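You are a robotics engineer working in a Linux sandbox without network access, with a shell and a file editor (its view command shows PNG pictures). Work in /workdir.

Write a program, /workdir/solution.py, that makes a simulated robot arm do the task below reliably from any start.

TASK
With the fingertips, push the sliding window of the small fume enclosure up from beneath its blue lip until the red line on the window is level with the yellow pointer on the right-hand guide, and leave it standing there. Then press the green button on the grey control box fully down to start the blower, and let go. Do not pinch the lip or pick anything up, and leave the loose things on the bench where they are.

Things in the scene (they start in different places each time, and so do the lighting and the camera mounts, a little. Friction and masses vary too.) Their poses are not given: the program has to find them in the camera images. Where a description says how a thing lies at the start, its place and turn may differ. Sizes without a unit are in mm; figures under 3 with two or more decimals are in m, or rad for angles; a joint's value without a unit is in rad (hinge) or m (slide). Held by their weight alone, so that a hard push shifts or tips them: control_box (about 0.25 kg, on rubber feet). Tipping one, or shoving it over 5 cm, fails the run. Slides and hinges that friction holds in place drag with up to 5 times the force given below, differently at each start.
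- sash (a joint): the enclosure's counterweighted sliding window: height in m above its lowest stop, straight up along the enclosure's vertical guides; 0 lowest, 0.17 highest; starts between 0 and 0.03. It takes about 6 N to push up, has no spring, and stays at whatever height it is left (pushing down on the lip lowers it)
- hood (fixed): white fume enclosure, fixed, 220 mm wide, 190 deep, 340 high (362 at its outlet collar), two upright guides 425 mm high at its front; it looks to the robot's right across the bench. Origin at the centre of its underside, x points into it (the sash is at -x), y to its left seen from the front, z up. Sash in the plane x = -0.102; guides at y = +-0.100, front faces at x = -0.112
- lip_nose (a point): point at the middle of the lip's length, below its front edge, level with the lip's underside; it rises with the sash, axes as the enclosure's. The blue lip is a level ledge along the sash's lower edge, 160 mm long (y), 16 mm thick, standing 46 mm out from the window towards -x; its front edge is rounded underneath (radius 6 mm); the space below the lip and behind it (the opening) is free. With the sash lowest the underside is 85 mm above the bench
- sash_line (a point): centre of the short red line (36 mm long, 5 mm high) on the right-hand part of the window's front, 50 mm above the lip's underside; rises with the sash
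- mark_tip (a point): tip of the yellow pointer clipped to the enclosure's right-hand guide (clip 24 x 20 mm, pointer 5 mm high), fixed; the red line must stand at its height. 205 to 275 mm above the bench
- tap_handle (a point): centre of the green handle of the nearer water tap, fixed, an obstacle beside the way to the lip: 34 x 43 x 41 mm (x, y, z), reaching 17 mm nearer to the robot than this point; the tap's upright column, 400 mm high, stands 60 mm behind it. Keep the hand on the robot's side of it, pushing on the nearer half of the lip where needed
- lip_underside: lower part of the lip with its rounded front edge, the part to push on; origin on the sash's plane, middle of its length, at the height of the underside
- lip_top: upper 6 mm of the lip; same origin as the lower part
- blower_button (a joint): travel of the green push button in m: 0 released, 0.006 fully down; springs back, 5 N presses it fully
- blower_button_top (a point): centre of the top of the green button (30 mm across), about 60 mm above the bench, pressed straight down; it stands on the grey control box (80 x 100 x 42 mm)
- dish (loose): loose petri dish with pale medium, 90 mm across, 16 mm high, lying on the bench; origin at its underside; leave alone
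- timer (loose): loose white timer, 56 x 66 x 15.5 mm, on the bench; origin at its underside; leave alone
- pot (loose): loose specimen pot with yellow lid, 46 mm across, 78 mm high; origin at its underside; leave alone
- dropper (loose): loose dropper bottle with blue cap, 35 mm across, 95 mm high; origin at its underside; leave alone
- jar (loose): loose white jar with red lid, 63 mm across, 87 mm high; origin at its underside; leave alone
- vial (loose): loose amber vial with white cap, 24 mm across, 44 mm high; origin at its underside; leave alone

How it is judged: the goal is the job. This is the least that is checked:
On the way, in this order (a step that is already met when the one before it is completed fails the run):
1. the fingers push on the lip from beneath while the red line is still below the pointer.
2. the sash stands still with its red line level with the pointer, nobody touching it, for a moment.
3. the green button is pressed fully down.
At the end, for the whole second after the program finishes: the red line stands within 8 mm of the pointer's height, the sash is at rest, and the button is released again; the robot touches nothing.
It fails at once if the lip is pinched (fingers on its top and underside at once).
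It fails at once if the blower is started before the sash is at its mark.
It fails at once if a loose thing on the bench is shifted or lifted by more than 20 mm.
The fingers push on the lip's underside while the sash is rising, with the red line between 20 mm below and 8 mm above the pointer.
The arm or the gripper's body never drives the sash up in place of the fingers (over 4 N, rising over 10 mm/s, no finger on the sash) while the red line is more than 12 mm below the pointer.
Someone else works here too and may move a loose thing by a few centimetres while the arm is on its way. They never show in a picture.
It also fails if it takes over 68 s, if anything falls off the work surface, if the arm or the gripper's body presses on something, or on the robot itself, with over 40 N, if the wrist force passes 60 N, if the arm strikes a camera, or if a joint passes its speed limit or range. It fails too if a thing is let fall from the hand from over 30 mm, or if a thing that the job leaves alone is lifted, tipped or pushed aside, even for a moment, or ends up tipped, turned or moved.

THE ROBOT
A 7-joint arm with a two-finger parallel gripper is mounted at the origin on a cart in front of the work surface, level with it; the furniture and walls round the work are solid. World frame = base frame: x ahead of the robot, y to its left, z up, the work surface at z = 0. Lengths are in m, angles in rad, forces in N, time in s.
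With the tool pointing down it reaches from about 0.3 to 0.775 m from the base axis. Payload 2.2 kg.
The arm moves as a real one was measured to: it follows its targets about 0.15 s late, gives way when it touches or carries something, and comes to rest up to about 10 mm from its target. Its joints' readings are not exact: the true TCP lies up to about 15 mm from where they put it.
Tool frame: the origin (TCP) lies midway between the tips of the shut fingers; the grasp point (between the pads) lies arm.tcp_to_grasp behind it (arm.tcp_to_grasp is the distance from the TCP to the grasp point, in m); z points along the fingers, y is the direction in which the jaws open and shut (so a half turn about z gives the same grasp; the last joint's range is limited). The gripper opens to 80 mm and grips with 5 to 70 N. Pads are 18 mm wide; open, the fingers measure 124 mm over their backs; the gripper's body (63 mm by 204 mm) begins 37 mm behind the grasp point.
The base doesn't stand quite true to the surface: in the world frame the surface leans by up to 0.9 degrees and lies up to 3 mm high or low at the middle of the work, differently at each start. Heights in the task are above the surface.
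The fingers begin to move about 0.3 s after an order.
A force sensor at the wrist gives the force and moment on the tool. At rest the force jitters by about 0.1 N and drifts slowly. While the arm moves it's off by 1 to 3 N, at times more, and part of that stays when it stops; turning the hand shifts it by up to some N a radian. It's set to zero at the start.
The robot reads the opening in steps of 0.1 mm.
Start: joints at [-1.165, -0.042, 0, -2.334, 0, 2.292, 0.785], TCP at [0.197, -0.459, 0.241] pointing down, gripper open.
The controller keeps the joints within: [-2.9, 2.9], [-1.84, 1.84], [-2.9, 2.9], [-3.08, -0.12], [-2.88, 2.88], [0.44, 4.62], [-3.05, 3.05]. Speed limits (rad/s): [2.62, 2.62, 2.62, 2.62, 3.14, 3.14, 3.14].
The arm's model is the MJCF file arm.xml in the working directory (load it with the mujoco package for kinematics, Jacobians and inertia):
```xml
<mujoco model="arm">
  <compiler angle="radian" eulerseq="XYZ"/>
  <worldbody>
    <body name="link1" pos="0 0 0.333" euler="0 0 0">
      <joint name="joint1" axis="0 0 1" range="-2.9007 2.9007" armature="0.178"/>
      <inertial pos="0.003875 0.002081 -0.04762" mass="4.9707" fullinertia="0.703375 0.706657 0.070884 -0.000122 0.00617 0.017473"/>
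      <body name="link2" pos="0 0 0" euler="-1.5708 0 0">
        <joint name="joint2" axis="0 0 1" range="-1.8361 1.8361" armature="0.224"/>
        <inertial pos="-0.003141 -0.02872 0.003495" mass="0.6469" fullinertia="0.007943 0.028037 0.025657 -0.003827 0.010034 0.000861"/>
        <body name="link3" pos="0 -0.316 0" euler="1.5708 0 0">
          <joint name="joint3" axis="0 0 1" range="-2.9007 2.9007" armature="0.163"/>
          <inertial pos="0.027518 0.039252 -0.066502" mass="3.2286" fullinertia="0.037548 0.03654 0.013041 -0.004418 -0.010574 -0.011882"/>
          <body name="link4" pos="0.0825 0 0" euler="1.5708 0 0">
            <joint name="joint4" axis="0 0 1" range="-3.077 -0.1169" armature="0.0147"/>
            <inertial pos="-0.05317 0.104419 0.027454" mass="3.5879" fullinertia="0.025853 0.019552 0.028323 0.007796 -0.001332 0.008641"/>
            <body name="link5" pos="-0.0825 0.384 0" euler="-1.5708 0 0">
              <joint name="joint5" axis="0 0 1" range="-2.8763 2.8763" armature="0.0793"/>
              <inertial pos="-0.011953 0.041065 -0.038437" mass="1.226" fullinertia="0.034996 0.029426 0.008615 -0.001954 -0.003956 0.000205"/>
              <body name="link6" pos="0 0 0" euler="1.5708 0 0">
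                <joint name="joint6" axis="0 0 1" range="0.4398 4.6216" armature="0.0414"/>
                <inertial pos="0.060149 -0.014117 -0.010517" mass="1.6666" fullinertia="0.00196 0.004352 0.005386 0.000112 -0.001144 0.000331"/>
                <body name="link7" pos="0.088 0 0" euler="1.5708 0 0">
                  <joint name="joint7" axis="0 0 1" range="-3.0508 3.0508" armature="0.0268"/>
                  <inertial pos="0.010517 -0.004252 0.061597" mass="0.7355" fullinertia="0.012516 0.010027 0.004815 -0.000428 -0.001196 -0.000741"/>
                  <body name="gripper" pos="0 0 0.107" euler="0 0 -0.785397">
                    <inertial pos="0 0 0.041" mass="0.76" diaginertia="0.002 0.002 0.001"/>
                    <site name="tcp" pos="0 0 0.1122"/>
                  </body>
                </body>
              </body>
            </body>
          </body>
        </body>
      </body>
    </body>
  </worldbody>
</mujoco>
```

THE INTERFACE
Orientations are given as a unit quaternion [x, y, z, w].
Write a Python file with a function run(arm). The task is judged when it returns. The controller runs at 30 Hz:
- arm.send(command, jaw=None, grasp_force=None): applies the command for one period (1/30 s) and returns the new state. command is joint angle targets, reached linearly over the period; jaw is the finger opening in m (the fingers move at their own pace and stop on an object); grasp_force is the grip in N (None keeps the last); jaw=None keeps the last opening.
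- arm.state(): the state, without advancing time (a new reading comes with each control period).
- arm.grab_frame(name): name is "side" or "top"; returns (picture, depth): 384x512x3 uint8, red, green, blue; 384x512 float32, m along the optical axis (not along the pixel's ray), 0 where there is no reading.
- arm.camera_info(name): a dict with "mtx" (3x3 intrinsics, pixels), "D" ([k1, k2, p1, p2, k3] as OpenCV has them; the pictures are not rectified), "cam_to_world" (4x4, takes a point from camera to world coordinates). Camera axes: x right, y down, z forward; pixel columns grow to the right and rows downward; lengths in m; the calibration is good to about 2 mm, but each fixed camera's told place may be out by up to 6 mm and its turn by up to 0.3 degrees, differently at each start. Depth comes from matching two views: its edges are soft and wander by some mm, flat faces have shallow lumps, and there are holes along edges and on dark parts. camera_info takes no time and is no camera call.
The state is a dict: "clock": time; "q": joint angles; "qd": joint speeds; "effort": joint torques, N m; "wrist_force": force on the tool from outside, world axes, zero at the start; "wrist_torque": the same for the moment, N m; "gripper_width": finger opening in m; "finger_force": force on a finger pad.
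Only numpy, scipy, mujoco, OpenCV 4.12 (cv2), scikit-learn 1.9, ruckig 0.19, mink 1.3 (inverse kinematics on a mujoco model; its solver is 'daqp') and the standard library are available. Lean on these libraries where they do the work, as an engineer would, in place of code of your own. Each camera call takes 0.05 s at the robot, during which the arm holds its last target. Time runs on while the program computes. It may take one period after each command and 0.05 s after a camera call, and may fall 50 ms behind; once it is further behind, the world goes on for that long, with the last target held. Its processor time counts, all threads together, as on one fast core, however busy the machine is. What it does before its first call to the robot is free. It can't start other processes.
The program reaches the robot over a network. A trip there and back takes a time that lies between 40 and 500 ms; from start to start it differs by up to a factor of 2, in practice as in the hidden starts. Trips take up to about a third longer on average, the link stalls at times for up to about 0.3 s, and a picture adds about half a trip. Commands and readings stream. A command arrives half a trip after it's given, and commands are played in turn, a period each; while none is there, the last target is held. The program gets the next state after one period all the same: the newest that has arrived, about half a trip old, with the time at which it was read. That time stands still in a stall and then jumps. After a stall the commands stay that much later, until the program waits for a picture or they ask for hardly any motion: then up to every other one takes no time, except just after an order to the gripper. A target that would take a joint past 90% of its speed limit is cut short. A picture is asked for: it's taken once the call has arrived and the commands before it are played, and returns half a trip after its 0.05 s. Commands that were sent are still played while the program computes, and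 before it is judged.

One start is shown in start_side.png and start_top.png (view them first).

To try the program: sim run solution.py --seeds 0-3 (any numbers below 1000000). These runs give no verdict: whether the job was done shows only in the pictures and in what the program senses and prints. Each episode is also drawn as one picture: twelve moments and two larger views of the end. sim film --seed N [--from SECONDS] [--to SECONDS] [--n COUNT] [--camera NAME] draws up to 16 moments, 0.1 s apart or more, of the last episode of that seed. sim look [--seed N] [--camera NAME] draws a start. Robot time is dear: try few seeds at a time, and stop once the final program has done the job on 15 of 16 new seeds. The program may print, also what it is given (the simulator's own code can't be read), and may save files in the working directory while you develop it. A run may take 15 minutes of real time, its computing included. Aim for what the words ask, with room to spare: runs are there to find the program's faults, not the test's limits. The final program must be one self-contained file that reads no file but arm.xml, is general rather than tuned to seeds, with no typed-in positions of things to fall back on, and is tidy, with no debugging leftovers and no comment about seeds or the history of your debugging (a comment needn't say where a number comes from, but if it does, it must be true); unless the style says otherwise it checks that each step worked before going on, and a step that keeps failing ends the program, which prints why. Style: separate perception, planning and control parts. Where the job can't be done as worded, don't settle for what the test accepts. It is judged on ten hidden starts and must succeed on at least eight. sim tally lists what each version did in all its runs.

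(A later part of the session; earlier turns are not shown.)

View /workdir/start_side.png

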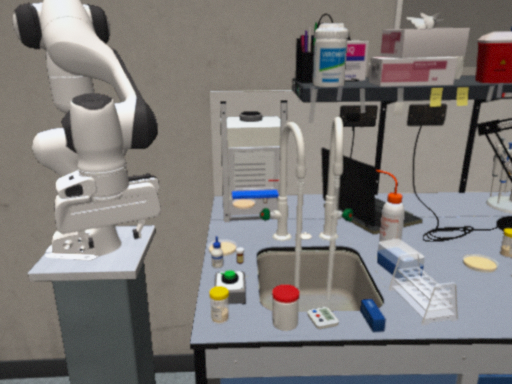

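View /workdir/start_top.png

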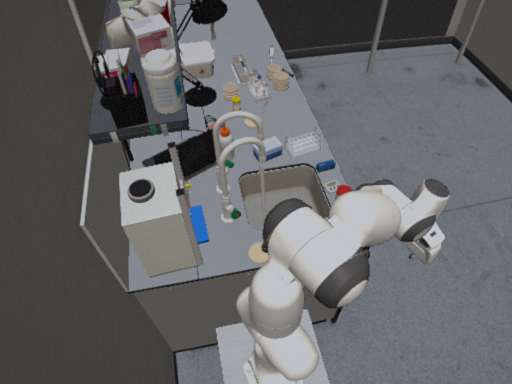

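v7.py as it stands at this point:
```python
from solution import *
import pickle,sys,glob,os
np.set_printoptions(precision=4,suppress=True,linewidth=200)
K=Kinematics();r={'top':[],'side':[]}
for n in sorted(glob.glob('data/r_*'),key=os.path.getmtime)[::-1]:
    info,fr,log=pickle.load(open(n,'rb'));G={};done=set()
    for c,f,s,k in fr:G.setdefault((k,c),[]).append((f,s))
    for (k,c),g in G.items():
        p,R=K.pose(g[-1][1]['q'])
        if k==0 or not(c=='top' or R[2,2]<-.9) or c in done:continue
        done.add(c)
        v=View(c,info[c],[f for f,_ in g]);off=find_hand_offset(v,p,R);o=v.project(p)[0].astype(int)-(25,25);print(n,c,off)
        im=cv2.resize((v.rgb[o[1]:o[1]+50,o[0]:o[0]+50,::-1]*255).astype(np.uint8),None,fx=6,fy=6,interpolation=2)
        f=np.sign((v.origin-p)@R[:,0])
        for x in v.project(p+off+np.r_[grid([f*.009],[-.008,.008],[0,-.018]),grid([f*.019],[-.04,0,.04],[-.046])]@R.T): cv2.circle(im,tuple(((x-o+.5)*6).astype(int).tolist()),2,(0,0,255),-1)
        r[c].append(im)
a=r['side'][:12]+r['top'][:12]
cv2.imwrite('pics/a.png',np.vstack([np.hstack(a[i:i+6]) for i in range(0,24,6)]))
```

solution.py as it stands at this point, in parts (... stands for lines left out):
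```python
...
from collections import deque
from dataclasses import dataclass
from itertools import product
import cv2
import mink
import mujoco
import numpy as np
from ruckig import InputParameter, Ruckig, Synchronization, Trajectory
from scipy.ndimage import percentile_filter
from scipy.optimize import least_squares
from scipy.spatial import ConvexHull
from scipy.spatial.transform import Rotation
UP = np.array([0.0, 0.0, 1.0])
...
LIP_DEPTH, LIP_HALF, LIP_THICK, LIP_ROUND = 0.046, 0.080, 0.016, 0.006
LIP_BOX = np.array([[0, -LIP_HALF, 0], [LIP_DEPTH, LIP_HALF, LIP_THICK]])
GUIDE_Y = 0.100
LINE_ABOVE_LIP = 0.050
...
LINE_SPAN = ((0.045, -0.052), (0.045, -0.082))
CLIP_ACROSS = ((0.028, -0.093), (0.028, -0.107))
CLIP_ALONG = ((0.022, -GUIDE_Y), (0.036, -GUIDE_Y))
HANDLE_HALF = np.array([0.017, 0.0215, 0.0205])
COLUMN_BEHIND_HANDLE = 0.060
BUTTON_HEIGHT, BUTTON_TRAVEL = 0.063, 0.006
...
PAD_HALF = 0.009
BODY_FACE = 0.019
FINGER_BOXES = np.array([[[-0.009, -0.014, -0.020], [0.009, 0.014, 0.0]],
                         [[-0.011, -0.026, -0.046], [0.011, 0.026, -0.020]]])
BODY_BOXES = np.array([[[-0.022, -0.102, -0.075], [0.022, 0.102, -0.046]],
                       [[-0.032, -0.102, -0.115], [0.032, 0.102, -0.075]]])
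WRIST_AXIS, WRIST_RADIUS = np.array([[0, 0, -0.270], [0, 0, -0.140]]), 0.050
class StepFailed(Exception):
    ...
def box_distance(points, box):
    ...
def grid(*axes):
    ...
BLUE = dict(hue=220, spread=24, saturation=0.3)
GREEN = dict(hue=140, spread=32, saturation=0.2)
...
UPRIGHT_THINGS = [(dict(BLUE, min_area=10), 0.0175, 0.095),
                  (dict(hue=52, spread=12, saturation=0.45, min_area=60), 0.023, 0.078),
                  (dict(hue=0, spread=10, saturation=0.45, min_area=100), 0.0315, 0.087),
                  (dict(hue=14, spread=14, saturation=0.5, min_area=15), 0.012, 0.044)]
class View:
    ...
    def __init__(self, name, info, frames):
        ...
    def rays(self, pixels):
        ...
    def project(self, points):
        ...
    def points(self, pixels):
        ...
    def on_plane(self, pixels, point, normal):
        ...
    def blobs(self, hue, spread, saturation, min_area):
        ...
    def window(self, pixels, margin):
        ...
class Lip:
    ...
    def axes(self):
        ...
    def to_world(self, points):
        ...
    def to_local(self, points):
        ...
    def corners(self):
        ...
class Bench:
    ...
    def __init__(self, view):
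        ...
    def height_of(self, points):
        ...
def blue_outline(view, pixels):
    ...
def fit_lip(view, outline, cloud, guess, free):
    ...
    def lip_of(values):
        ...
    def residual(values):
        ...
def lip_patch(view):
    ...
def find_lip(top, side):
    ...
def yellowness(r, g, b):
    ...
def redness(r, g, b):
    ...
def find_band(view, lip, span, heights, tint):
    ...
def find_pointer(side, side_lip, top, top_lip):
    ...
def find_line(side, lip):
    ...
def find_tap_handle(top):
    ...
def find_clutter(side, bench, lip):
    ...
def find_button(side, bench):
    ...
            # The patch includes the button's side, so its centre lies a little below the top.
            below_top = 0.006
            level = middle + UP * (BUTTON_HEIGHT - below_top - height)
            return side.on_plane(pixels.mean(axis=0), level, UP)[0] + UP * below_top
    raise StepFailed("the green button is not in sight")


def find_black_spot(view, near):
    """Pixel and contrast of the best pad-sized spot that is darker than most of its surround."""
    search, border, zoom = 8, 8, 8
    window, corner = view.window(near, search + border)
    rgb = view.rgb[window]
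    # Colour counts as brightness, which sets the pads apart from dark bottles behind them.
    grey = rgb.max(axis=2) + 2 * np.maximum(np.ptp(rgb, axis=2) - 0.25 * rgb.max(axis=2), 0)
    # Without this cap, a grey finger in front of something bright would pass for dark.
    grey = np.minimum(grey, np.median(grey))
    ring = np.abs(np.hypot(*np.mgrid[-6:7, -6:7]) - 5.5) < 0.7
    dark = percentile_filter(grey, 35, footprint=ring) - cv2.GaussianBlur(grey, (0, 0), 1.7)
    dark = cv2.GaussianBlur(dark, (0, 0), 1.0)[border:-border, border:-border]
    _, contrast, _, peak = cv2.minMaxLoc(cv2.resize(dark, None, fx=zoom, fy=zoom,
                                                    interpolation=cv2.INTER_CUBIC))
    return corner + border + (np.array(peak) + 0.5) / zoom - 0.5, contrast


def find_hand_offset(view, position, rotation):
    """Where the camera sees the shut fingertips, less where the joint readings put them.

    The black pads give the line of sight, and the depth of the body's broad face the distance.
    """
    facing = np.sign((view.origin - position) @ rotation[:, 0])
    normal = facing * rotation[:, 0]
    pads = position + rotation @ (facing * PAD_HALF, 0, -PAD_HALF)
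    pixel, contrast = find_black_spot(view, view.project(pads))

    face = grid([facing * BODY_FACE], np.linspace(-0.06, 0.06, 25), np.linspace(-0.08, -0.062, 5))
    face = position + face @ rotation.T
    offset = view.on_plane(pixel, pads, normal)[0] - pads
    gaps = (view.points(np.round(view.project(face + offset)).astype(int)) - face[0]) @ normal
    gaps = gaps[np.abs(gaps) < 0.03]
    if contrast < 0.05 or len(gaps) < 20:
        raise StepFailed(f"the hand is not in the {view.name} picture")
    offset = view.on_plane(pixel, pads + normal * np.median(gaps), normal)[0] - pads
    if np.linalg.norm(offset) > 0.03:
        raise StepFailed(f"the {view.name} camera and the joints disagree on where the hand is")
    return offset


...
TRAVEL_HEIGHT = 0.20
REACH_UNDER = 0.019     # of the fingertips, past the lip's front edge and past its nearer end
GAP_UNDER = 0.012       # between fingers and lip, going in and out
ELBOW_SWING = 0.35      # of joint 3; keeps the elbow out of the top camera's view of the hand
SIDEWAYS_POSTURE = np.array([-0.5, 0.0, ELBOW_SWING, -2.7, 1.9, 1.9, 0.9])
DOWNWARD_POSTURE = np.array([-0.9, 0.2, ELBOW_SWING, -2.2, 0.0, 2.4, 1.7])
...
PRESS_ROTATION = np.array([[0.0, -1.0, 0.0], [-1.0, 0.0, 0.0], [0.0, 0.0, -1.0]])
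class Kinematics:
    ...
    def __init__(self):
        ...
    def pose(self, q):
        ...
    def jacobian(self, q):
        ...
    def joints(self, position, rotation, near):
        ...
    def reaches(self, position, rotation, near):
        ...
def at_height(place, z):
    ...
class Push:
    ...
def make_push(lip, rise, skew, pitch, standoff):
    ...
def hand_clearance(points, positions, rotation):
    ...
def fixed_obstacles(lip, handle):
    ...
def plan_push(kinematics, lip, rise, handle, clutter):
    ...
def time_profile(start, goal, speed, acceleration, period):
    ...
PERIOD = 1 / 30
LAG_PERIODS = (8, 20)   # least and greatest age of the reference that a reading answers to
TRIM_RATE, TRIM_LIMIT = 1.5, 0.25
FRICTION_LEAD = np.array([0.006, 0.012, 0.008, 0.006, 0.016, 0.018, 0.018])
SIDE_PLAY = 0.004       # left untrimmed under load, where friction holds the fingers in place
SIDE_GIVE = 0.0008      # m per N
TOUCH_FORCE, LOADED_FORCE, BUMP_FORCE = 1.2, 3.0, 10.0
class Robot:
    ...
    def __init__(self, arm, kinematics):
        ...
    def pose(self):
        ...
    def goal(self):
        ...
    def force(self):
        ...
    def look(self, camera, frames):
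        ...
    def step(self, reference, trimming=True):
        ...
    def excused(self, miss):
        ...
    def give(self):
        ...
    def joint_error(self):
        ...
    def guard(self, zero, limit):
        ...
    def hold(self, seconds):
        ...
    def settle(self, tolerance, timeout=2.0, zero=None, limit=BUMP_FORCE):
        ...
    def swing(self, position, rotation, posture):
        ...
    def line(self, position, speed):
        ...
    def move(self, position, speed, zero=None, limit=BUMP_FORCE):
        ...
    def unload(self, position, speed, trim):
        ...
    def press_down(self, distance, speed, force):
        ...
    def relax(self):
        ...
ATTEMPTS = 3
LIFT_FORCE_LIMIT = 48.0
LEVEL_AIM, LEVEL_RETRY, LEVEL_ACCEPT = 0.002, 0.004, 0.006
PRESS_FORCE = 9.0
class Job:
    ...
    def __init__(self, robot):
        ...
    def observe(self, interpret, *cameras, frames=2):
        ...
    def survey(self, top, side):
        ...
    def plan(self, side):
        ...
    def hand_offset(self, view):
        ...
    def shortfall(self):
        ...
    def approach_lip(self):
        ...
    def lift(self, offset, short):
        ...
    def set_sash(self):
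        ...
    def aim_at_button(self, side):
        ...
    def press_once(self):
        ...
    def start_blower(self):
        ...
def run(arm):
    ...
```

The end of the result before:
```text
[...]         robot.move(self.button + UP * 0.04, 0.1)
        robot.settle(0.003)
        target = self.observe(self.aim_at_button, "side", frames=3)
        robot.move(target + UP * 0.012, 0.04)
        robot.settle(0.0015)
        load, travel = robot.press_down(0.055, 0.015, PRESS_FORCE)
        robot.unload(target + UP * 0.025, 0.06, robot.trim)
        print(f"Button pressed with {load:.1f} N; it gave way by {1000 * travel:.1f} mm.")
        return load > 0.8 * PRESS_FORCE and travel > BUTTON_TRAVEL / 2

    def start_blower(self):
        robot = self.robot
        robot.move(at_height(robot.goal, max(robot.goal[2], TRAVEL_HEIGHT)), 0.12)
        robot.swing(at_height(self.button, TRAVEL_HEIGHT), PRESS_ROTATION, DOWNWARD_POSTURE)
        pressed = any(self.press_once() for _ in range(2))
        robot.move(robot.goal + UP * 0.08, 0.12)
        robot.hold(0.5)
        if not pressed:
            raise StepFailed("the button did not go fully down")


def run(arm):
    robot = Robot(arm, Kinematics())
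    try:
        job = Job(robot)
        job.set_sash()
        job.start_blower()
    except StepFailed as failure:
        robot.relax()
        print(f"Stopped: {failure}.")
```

```bash
cd /workdir; python - <<'E'
s=open('solution.py').read()
a="    _, contrast, _, peak ="
s=s.replace(a,"    away = np.hypot(*(np.indices(dark.shape) - search))\n    dark *= np.interp(away, [0.75 * search, 1.4 * search], [1, 0])\n"+a)
s=s.replace("grey, 35,","grey, 20,")
open('solution.py','w').write(s)
E
cat > t5.py <<'E'
import pickle,glob,numpy as np
from itertools import product
import solution as S
src=open('solution.py').read();K=S.Kinematics();C=[]
for n in sorted(glob.glob('data/r_*')):
    info,fr,log=pickle.load(open(n,'rb'));G={}
    for c,f,s,k in fr:G.setdefault((k,c),[]).append((f,s))
    for (k,c),g in G.items():
        p,R=K.pose(g[-1][1]['q'])
        if k and(c=='top' or R[2,2]<-.9):
            v=S.View(c,info[c],[f for f,_ in g]);C.append((n,v,v.project(p+R@(np.sign((v.origin-p)@R[:,0])*.009,0,-.009))))
fn=src[src.index('def find_black_spot'):src.index('def find_hand_offset')]
for pc in(10,15,20,25,35):
    g=dict(vars(S));exec(fn.replace('grey, 20,',f'grey, {pc},'),g);f=g['find_black_spot'];E=[];con=[]
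    for n,v,u in C:
        u0=S.find_black_spot(v,u)[0];con.append(f(v,u)[1])
        E.append([np.linalg.norm(f(v,(u0+d)[None])[0]-u0) for d in product(range(-6,7,2),repeat=2) if np.hypot(*d)<=6])
    E=np.array(E);print(pc,E.shape,'bad',(E>1.5).sum(),'max',E.max().round(2),'p99',np.percentile(E,99).round(2),'min contrast',round(min(con),3))
E
python t5.py; python v7.py | tail -4
```

View /workdir/pics/a.png

```text
10 (26, 29) bad 0 max 1.43 p99 1.33 min contrast 0.062
15 (26, 29) bad 0 max 1.06 p99 0.79 min contrast 0.087
20 (26, 29) bad 0 max 0.98 p99 0.71 min contrast 0.119
25 (26, 29) bad 0 max 1.0 p99 0.77 min contrast 0.144
35 (26, 29) bad 5 max 10.05 p99 1.15 min contrast 0.159
data/r_87104.pkl top [ 0.0024 -0.0025  0.007 ]
data/r_87104.pkl side [-0.0038  0.0062  0.0019]
data/r_35268.pkl top [-0.0035  0.0034 -0.0052]
data/r_35268.pkl side [-0.0026  0.0038 -0.0034]
```

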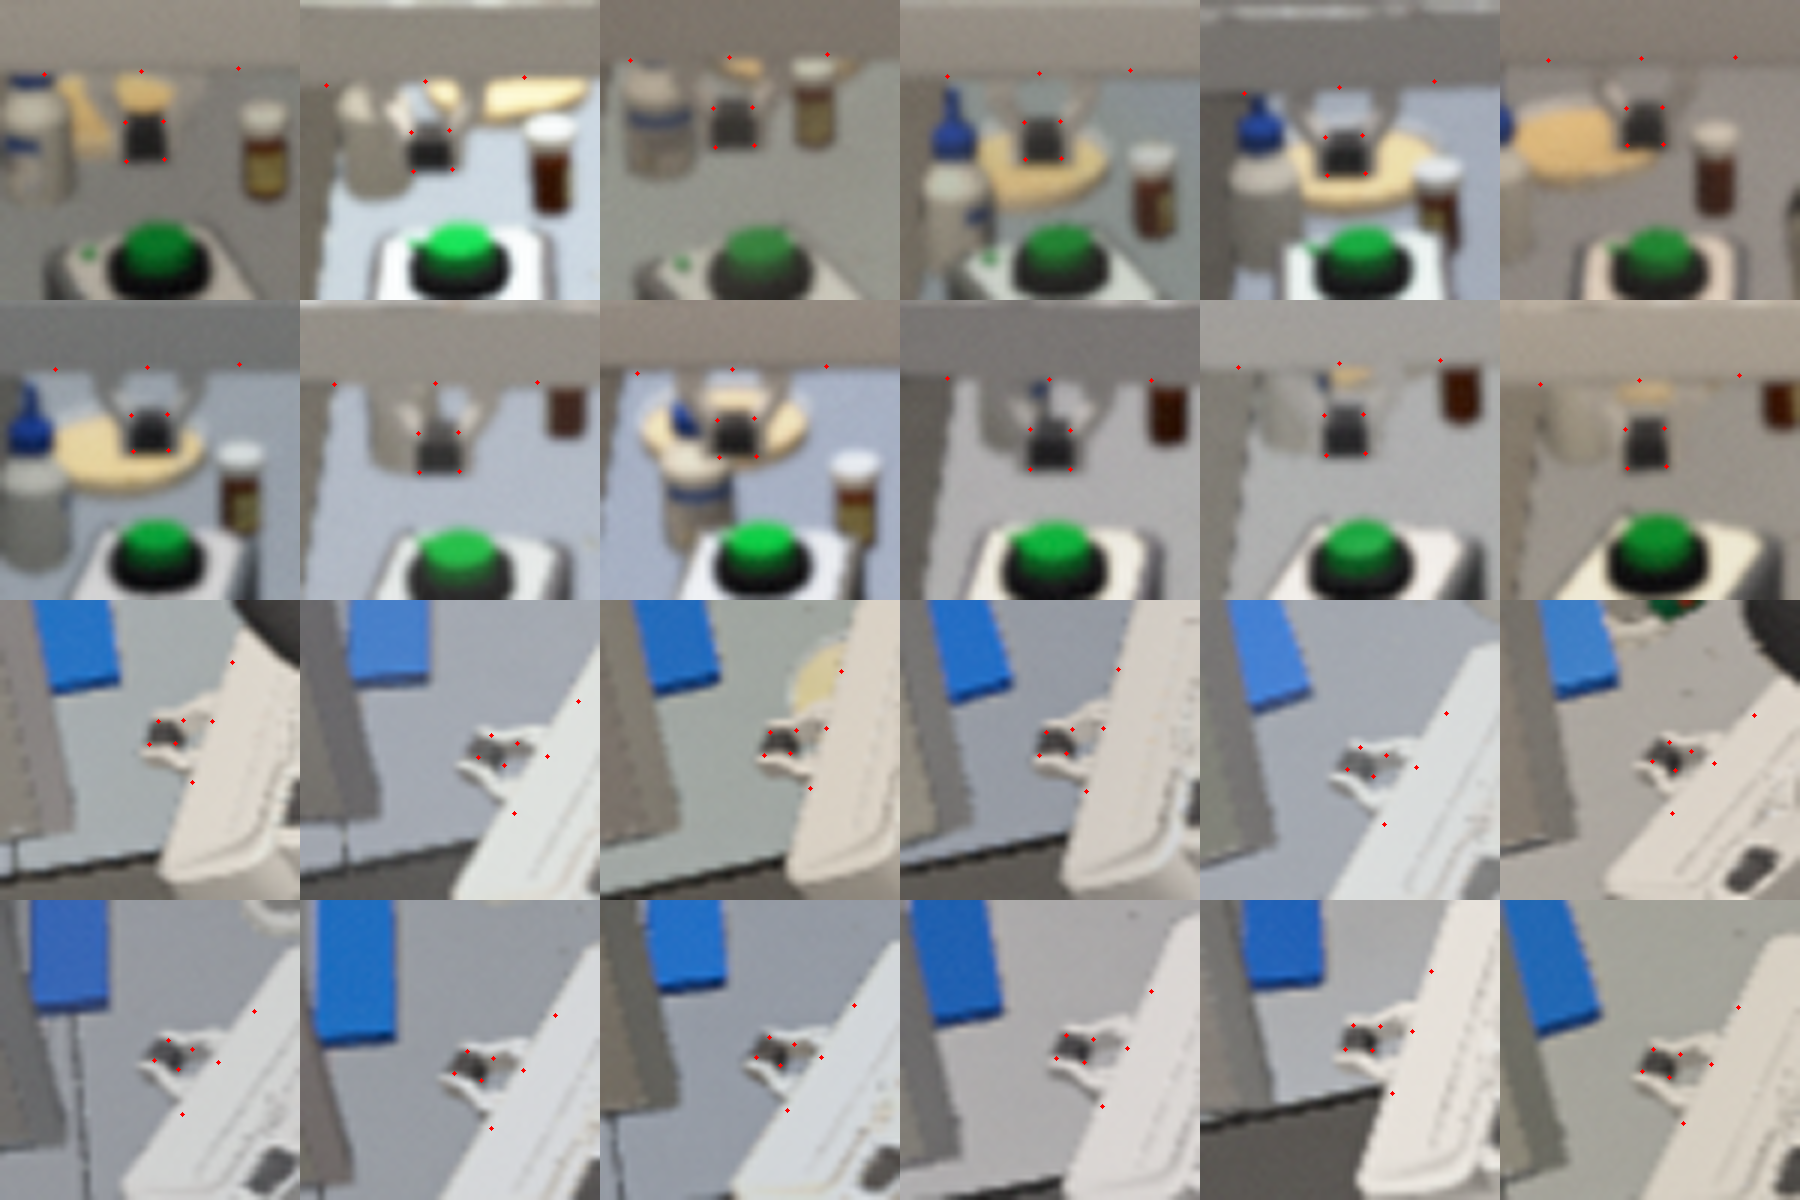

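```bash
cd /workdir; sim run solution.py --seeds 309 | grep -v 'printed\|drawn'; sim run solution.py --seeds 400-406 | grep -v 'printed\|drawn'
```

```text
seed 309: ran (37.39 s, 0.1 s of it while the program computed)
  peaks (forces smoothed over 0.04 s; joint_speed as a share of its limit): {'wrist_N': 11.99, 'joint_speed': 0.38}
    Sash set: the red line stands -1.1 mm from the pointer.
    Button pressed with 11.1 N; it gave way by 5.8 mm.
1 run
seed 400: ran (42.12 s, 0.09 s of it while the program computed)
  peaks (forces smoothed over 0.04 s; joint_speed as a share of its limit): {'wrist_N': 13.48, 'joint_speed': 0.38}
    Sash set: the red line stands +0.7 mm from the pointer.
    Button pressed with 12.2 N; it gave way by 5.9 mm.
seed 401: ran (46.9 s, 0.08 s of it while the program computed)
  peaks (forces smoothed over 0.04 s; joint_speed as a share of its limit): {'wrist_N': 14.28, 'joint_speed': 0.38}
    The pointer is not clear from the side; taking its height from the top camera.
    Sash set: the red line stands -0.0 mm from the pointer.
    Button pressed with 13.3 N; it gave way by 5.9 mm.
seed 402: ran (44.83 s, 0.1 s of it while the program computed)
  peaks (forces smoothed over 0.04 s; joint_speed as a share of its limit): {'wrist_N': 15.82, 'joint_speed': 0.38}
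    Sash set: the red line stands +0.6 mm from the pointer.
    Button pressed with 14.4 N; it gave way by 6.4 mm.
seed 403: ran (48.5 s, 0.11 s of it while the program computed)
  peaks (forces smoothed over 0.04 s; joint_speed as a share of its limit): {'wrist_N': 15.65, 'joint_speed': 0.38}
    Sash set: the red line stands +1.4 mm from the pointer.
    Button pressed with 12.3 N; it gave way by 5.8 mm.
seed 404: ran (41.84 s, 0.11 s of it while the program computed)
  peaks (forces smoothed over 0.04 s; joint_speed as a share of its limit): {'wrist_N': 14.7, 'joint_speed': 0.38}
    The pointer is not clear from the side; taking its height from the top camera.
    Sash set: the red line stands -0.4 mm from the pointer.
    Button pressed with 12.6 N; it gave way by 6.3 mm.
seed 405: ran (43.83 s, 0.12 s of it while the program computed)
  peaks (forces smoothed over 0.04 s; joint_speed as a share of its limit): {'wrist_N': 13.19, 'joint_speed': 0.38}
    Sash set: the red line stands +1.7 mm from the pointer.
    Button pressed with 11.7 N; it gave way by 5.8 mm.
seed 406: ran (46.72 s, 0.1 s of it while the program computed)
  peaks (forces smoothed over 0.04 s; joint_speed as a share of its limit): {'wrist_N': 14.97, 'joint_speed': 0.38}
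    The pointer is not clear from the side; taking its height from the top camera.
    Sash set: the red line stands -0.0 mm from the pointer.
    Button pressed with 13.1 N; it gave way by 5.9 mm.
7 run
```

```bash
cd /workdir; sim run solution.py --seeds 407-415 | grep -v 'printed\|drawn'; python - <<'E'
import cv2,glob,numpy as np
A=[];B=[]
for s in range(400,416):
    im=cv2.imread(glob.glob(f'pics/film_*_{s}.png')[0])
    a=cv2.resize(im[790:900,820:970],None,fx=3,fy=3,interpolation=2);cv2.putText(a,str(s),(5,20),0,.7,(0,255,255),2);A.append(a)
    b=np.hstack([cv2.resize(x,None,fx=3,fy=3,interpolation=2) for x in(im[115:200,110:200],im[450+115:650,1010:1100])]);cv2.putText(b,str(s),(5,20),0,.7,(0,255,255),2);B.append(b)
for n,X in(('a',A),('b',B)):cv2.imwrite(f'pics/{n}.png',np.vstack([np.hstack(X[i:i+4]) for i in range(0,16,4)]))
E
sim tally
```

View /workdir/pics/a.png

View /workdir/pics/b.png

```text
seed 407: ran (48.04 s, 0.1 s of it while the program computed)
  peaks (forces smoothed over 0.04 s; joint_speed as a share of its limit): {'wrist_N': 15.01, 'joint_speed': 0.38}
    Sash set: the red line stands +0.7 mm from the pointer.
    Button pressed with 13.4 N; it gave way by 5.8 mm.
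seed 408: ran (41.04 s, 0.08 s of it while the program computed)
  peaks (forces smoothed over 0.04 s; joint_speed as a share of its limit): {'wrist_N': 14.94, 'joint_speed': 0.38}
    The pointer is not clear from the side; taking its height from the top camera.
    Sash set: the red line stands +1.7 mm from the pointer.
    Button pressed with 12.5 N; it gave way by 6.4 mm.
seed 409: ran (47.06 s, 0.1 s of it while the program computed)
  peaks (forces smoothed over 0.04 s; joint_speed as a share of its limit): {'wrist_N': 15.76, 'joint_speed': 0.38}
    The pointer is not clear from the side; taking its height from the top camera.
    Sash set: the red line stands +1.1 mm from the pointer.
    Button pressed with 14.5 N; it gave way by 6.1 mm.
seed 410: ran (47.05 s, 0.09 s of it while the program computed)
  peaks (forces smoothed over 0.04 s; joint_speed as a share of its limit): {'wrist_N': 13.48, 'joint_speed': 0.38}
    Sash set: the red line stands +0.2 mm from the pointer.
    Button pressed with 12.2 N; it gave way by 6.4 mm.
seed 411: ran (42.33 s, 0.09 s of it while the program computed)
  peaks (forces smoothed over 0.04 s; joint_speed as a share of its limit): {'wrist_N': 13.88, 'joint_speed': 0.38}
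    Sash set: the red line stands +0.8 mm from the pointer.
    Button pressed with 12.4 N; it gave way by 6.4 mm.
seed 412: ran (44.98 s, 0.11 s of it while the program computed)
  peaks (forces smoothed over 0.04 s; joint_speed as a share of its limit): {'wrist_N': 15.17, 'joint_speed': 0.38}
    Sash set: the red line stands -0.4 mm from the pointer.
    Button pressed with 11.8 N; it gave way by 6.2 mm.
seed 413: ran (40.08 s, 0.09 s of it while the program computed)
  peaks (forces smoothed over 0.04 s; joint_speed as a share of its limit): {'wrist_N': 15.25, 'joint_speed': 0.39}
    Sash set: the red line stands +0.3 mm from the pointer.
    Button pressed with 11.6 N; it gave way by 6.1 mm.
seed 414: ran (48.77 s, 0.12 s of it while the program computed)
  peaks (forces smoothed over 0.04 s; joint_speed as a share of its limit): {'wrist_N': 15.29, 'joint_speed': 0.38}
    Sash set: the red line stands -0.1 mm from the pointer.
    Button pressed with 14.4 N; it gave way by 5.6 mm.
seed 415: ran (43.73 s, 0.12 s of it while the program computed)
  peaks (forces smoothed over 0.04 s; joint_speed as a share of its limit): {'wrist_N': 14.65, 'joint_speed': 0.38}
    Sash set: the red line stands +1.6 mm from the pointer.
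    Button pressed with 12.4 N; it gave way by 5.6 mm.
9 run
version 1, cap.py: 6 runs, on seeds 0-5; peak wrist force 0 N, highest fall 0 mm, largest shift of a thing to be left alone 0 mm
version 2, ex1.py: 3 runs, on seeds 1-3; peak wrist force 2 N, highest fall 0 mm, largest shift of a thing to be left alone 0 mm
version 3, dbg.py: 2 runs, on seeds 1-2; peak wrist force 19 N, highest fall 0 mm, largest shift of a thing to be left alone 0 mm
version 4, dbg.py: 4 runs, on seeds 3-6; peak wrist force 17 N, highest fall 0 mm, largest shift of a thing to be left alone 0 mm
version 5, solution.py: 6 runs, on seeds 100-105; peak wrist force 17 N, highest fall 0 mm, largest shift of a thing to be left alone 0 mm
version 6, cap.py: 2 runs, on seeds 100,104; peak wrist force 0 N, highest fall 0 mm, largest shift of a thing to be left alone 0 mm
version 7, dbg.py: 4 runs, on seeds 210,215,219,230; peak wrist force 0 N, highest fall 0 mm, largest shift of a thing to be left alone 0 mm
version 8, dbg.py: 4 runs, on seeds 210,215,219,230; peak wrist force 16 N, highest fall 0 mm, largest shift of a thing to be left alone 0 mm
version 9, dbg.py: 2 runs, on seeds 100,210; peak wrist force 18 N, highest fall 0 mm, largest shift of a thing to be left alone 0 mm
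version 10, solution.py: 16 runs, on seeds 300-315; peak wrist force 16 N, highest fall 0 mm, largest shift of a thing to be left alone 0 mm
version 11, dbg.py: 1 runs, on seeds 309; peak wrist force 16 N, highest fall 0 mm, largest shift of a thing to be left alone 0 mm
version 12, solution.py as it stands: 17 runs, on seeds 309,400-415; peak wrist force 16 N, highest fall 0 mm, largest shift of a thing to be left alone 0 mm
```

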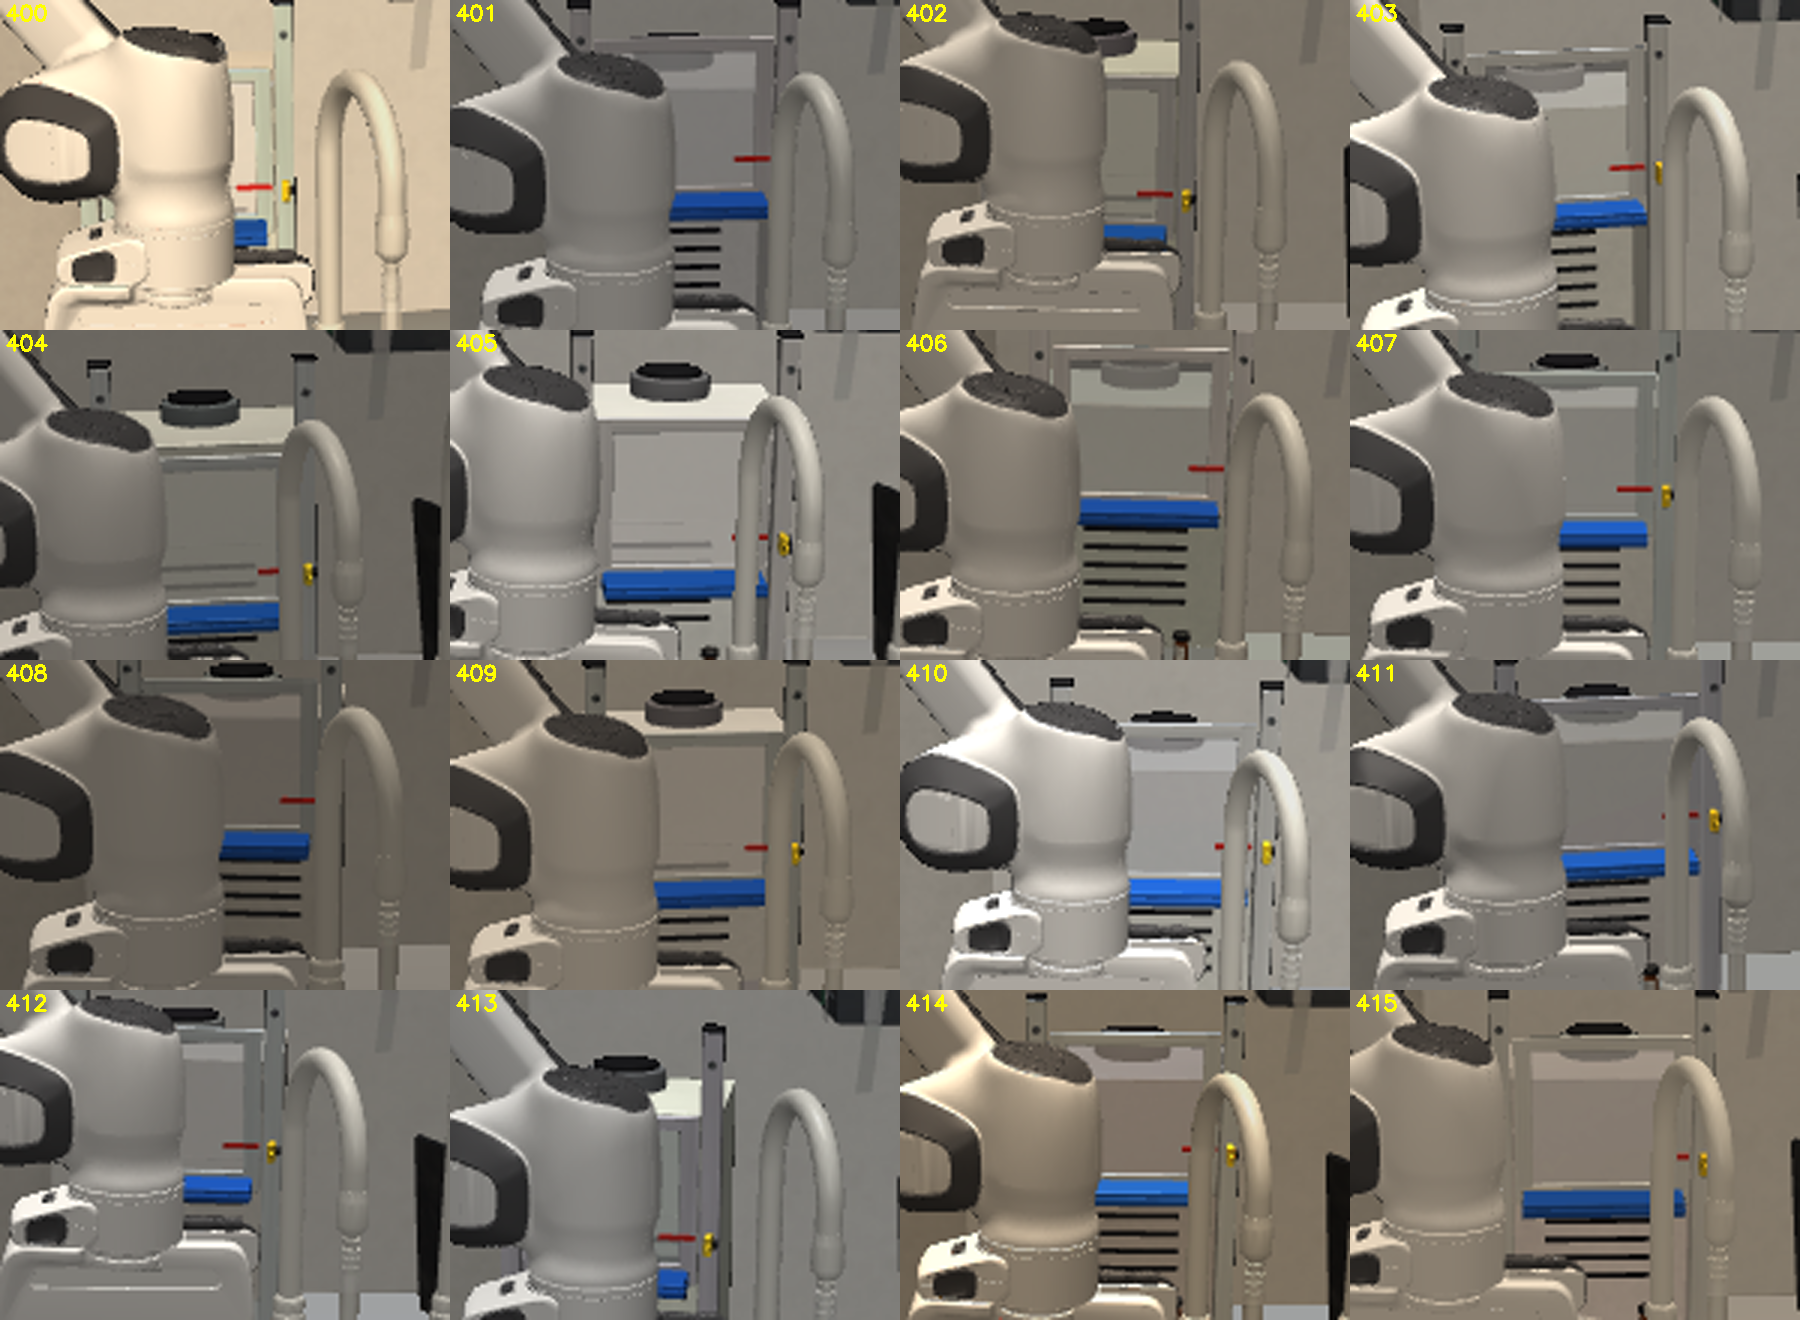

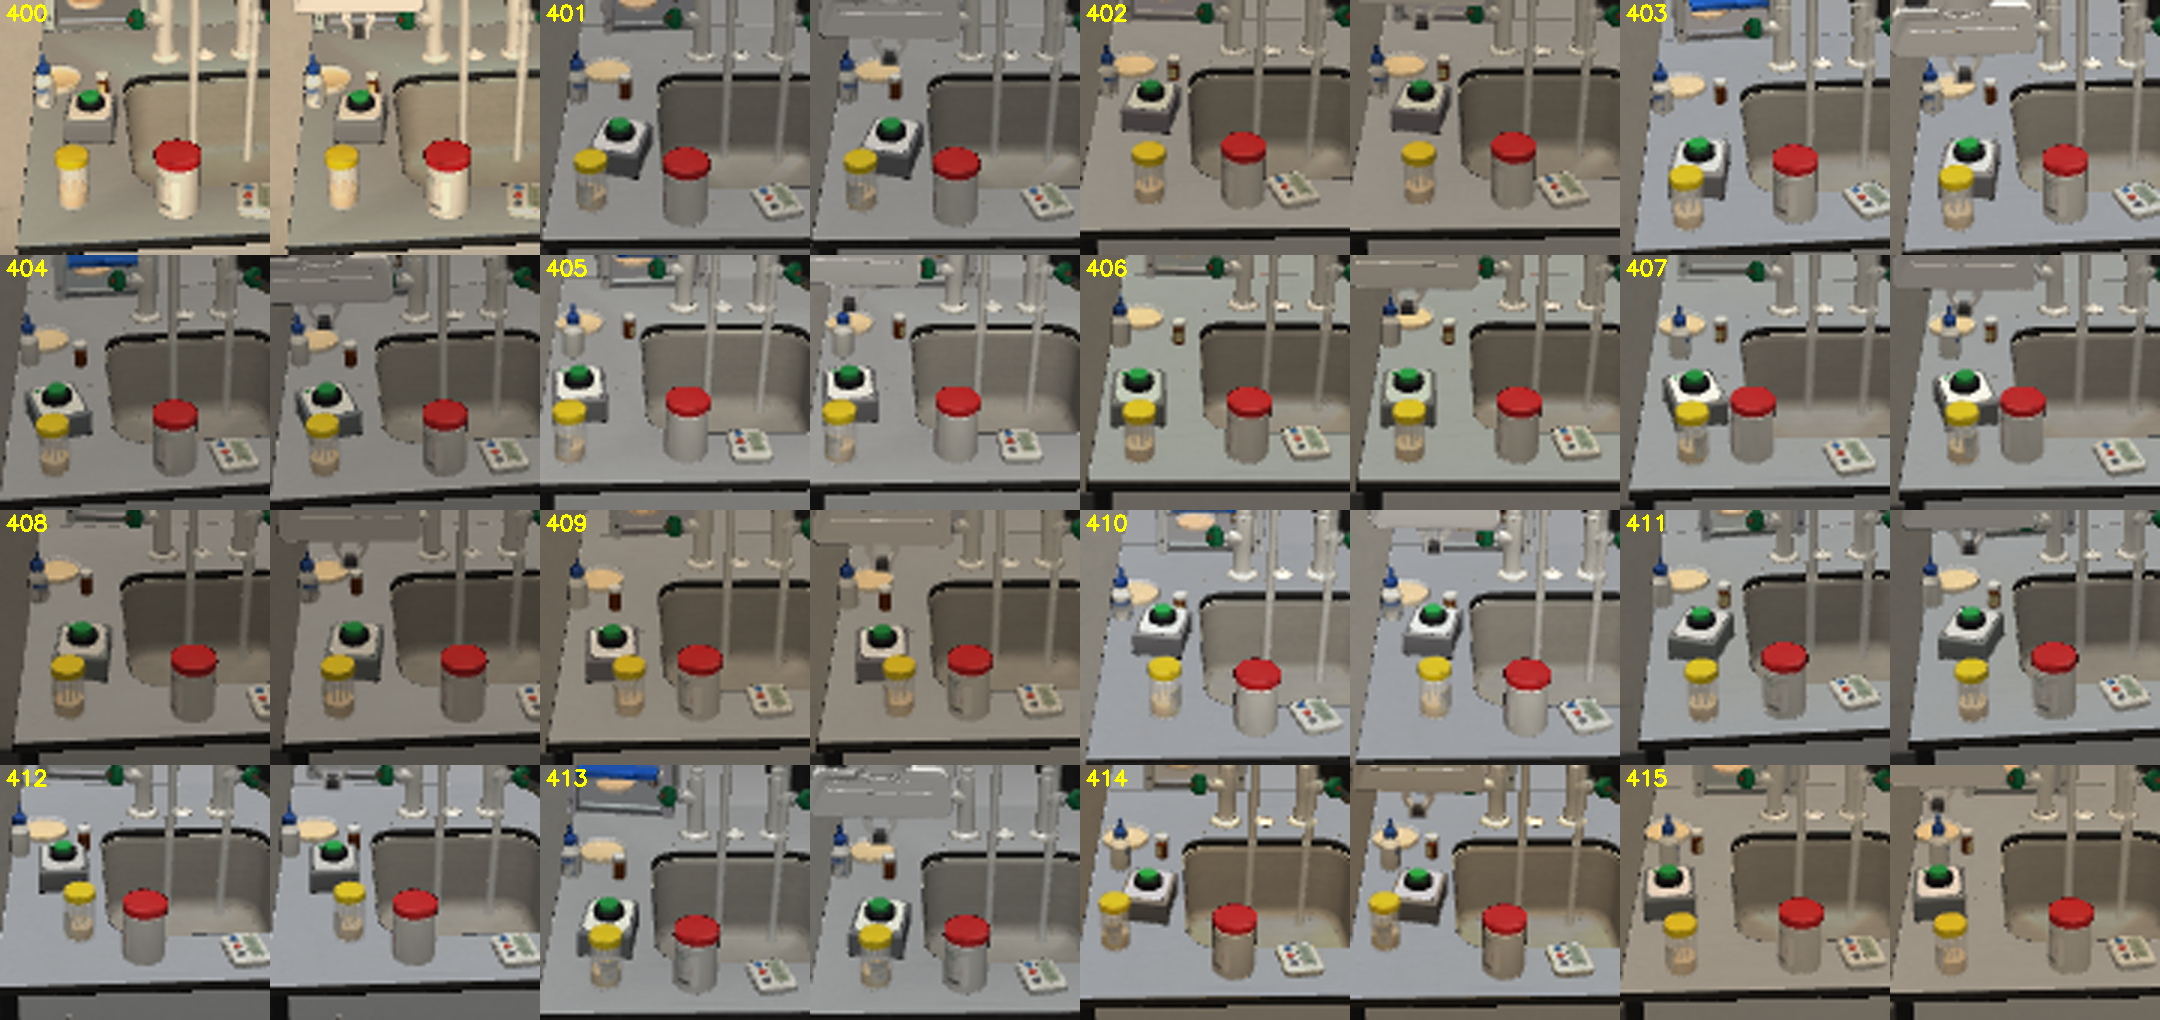

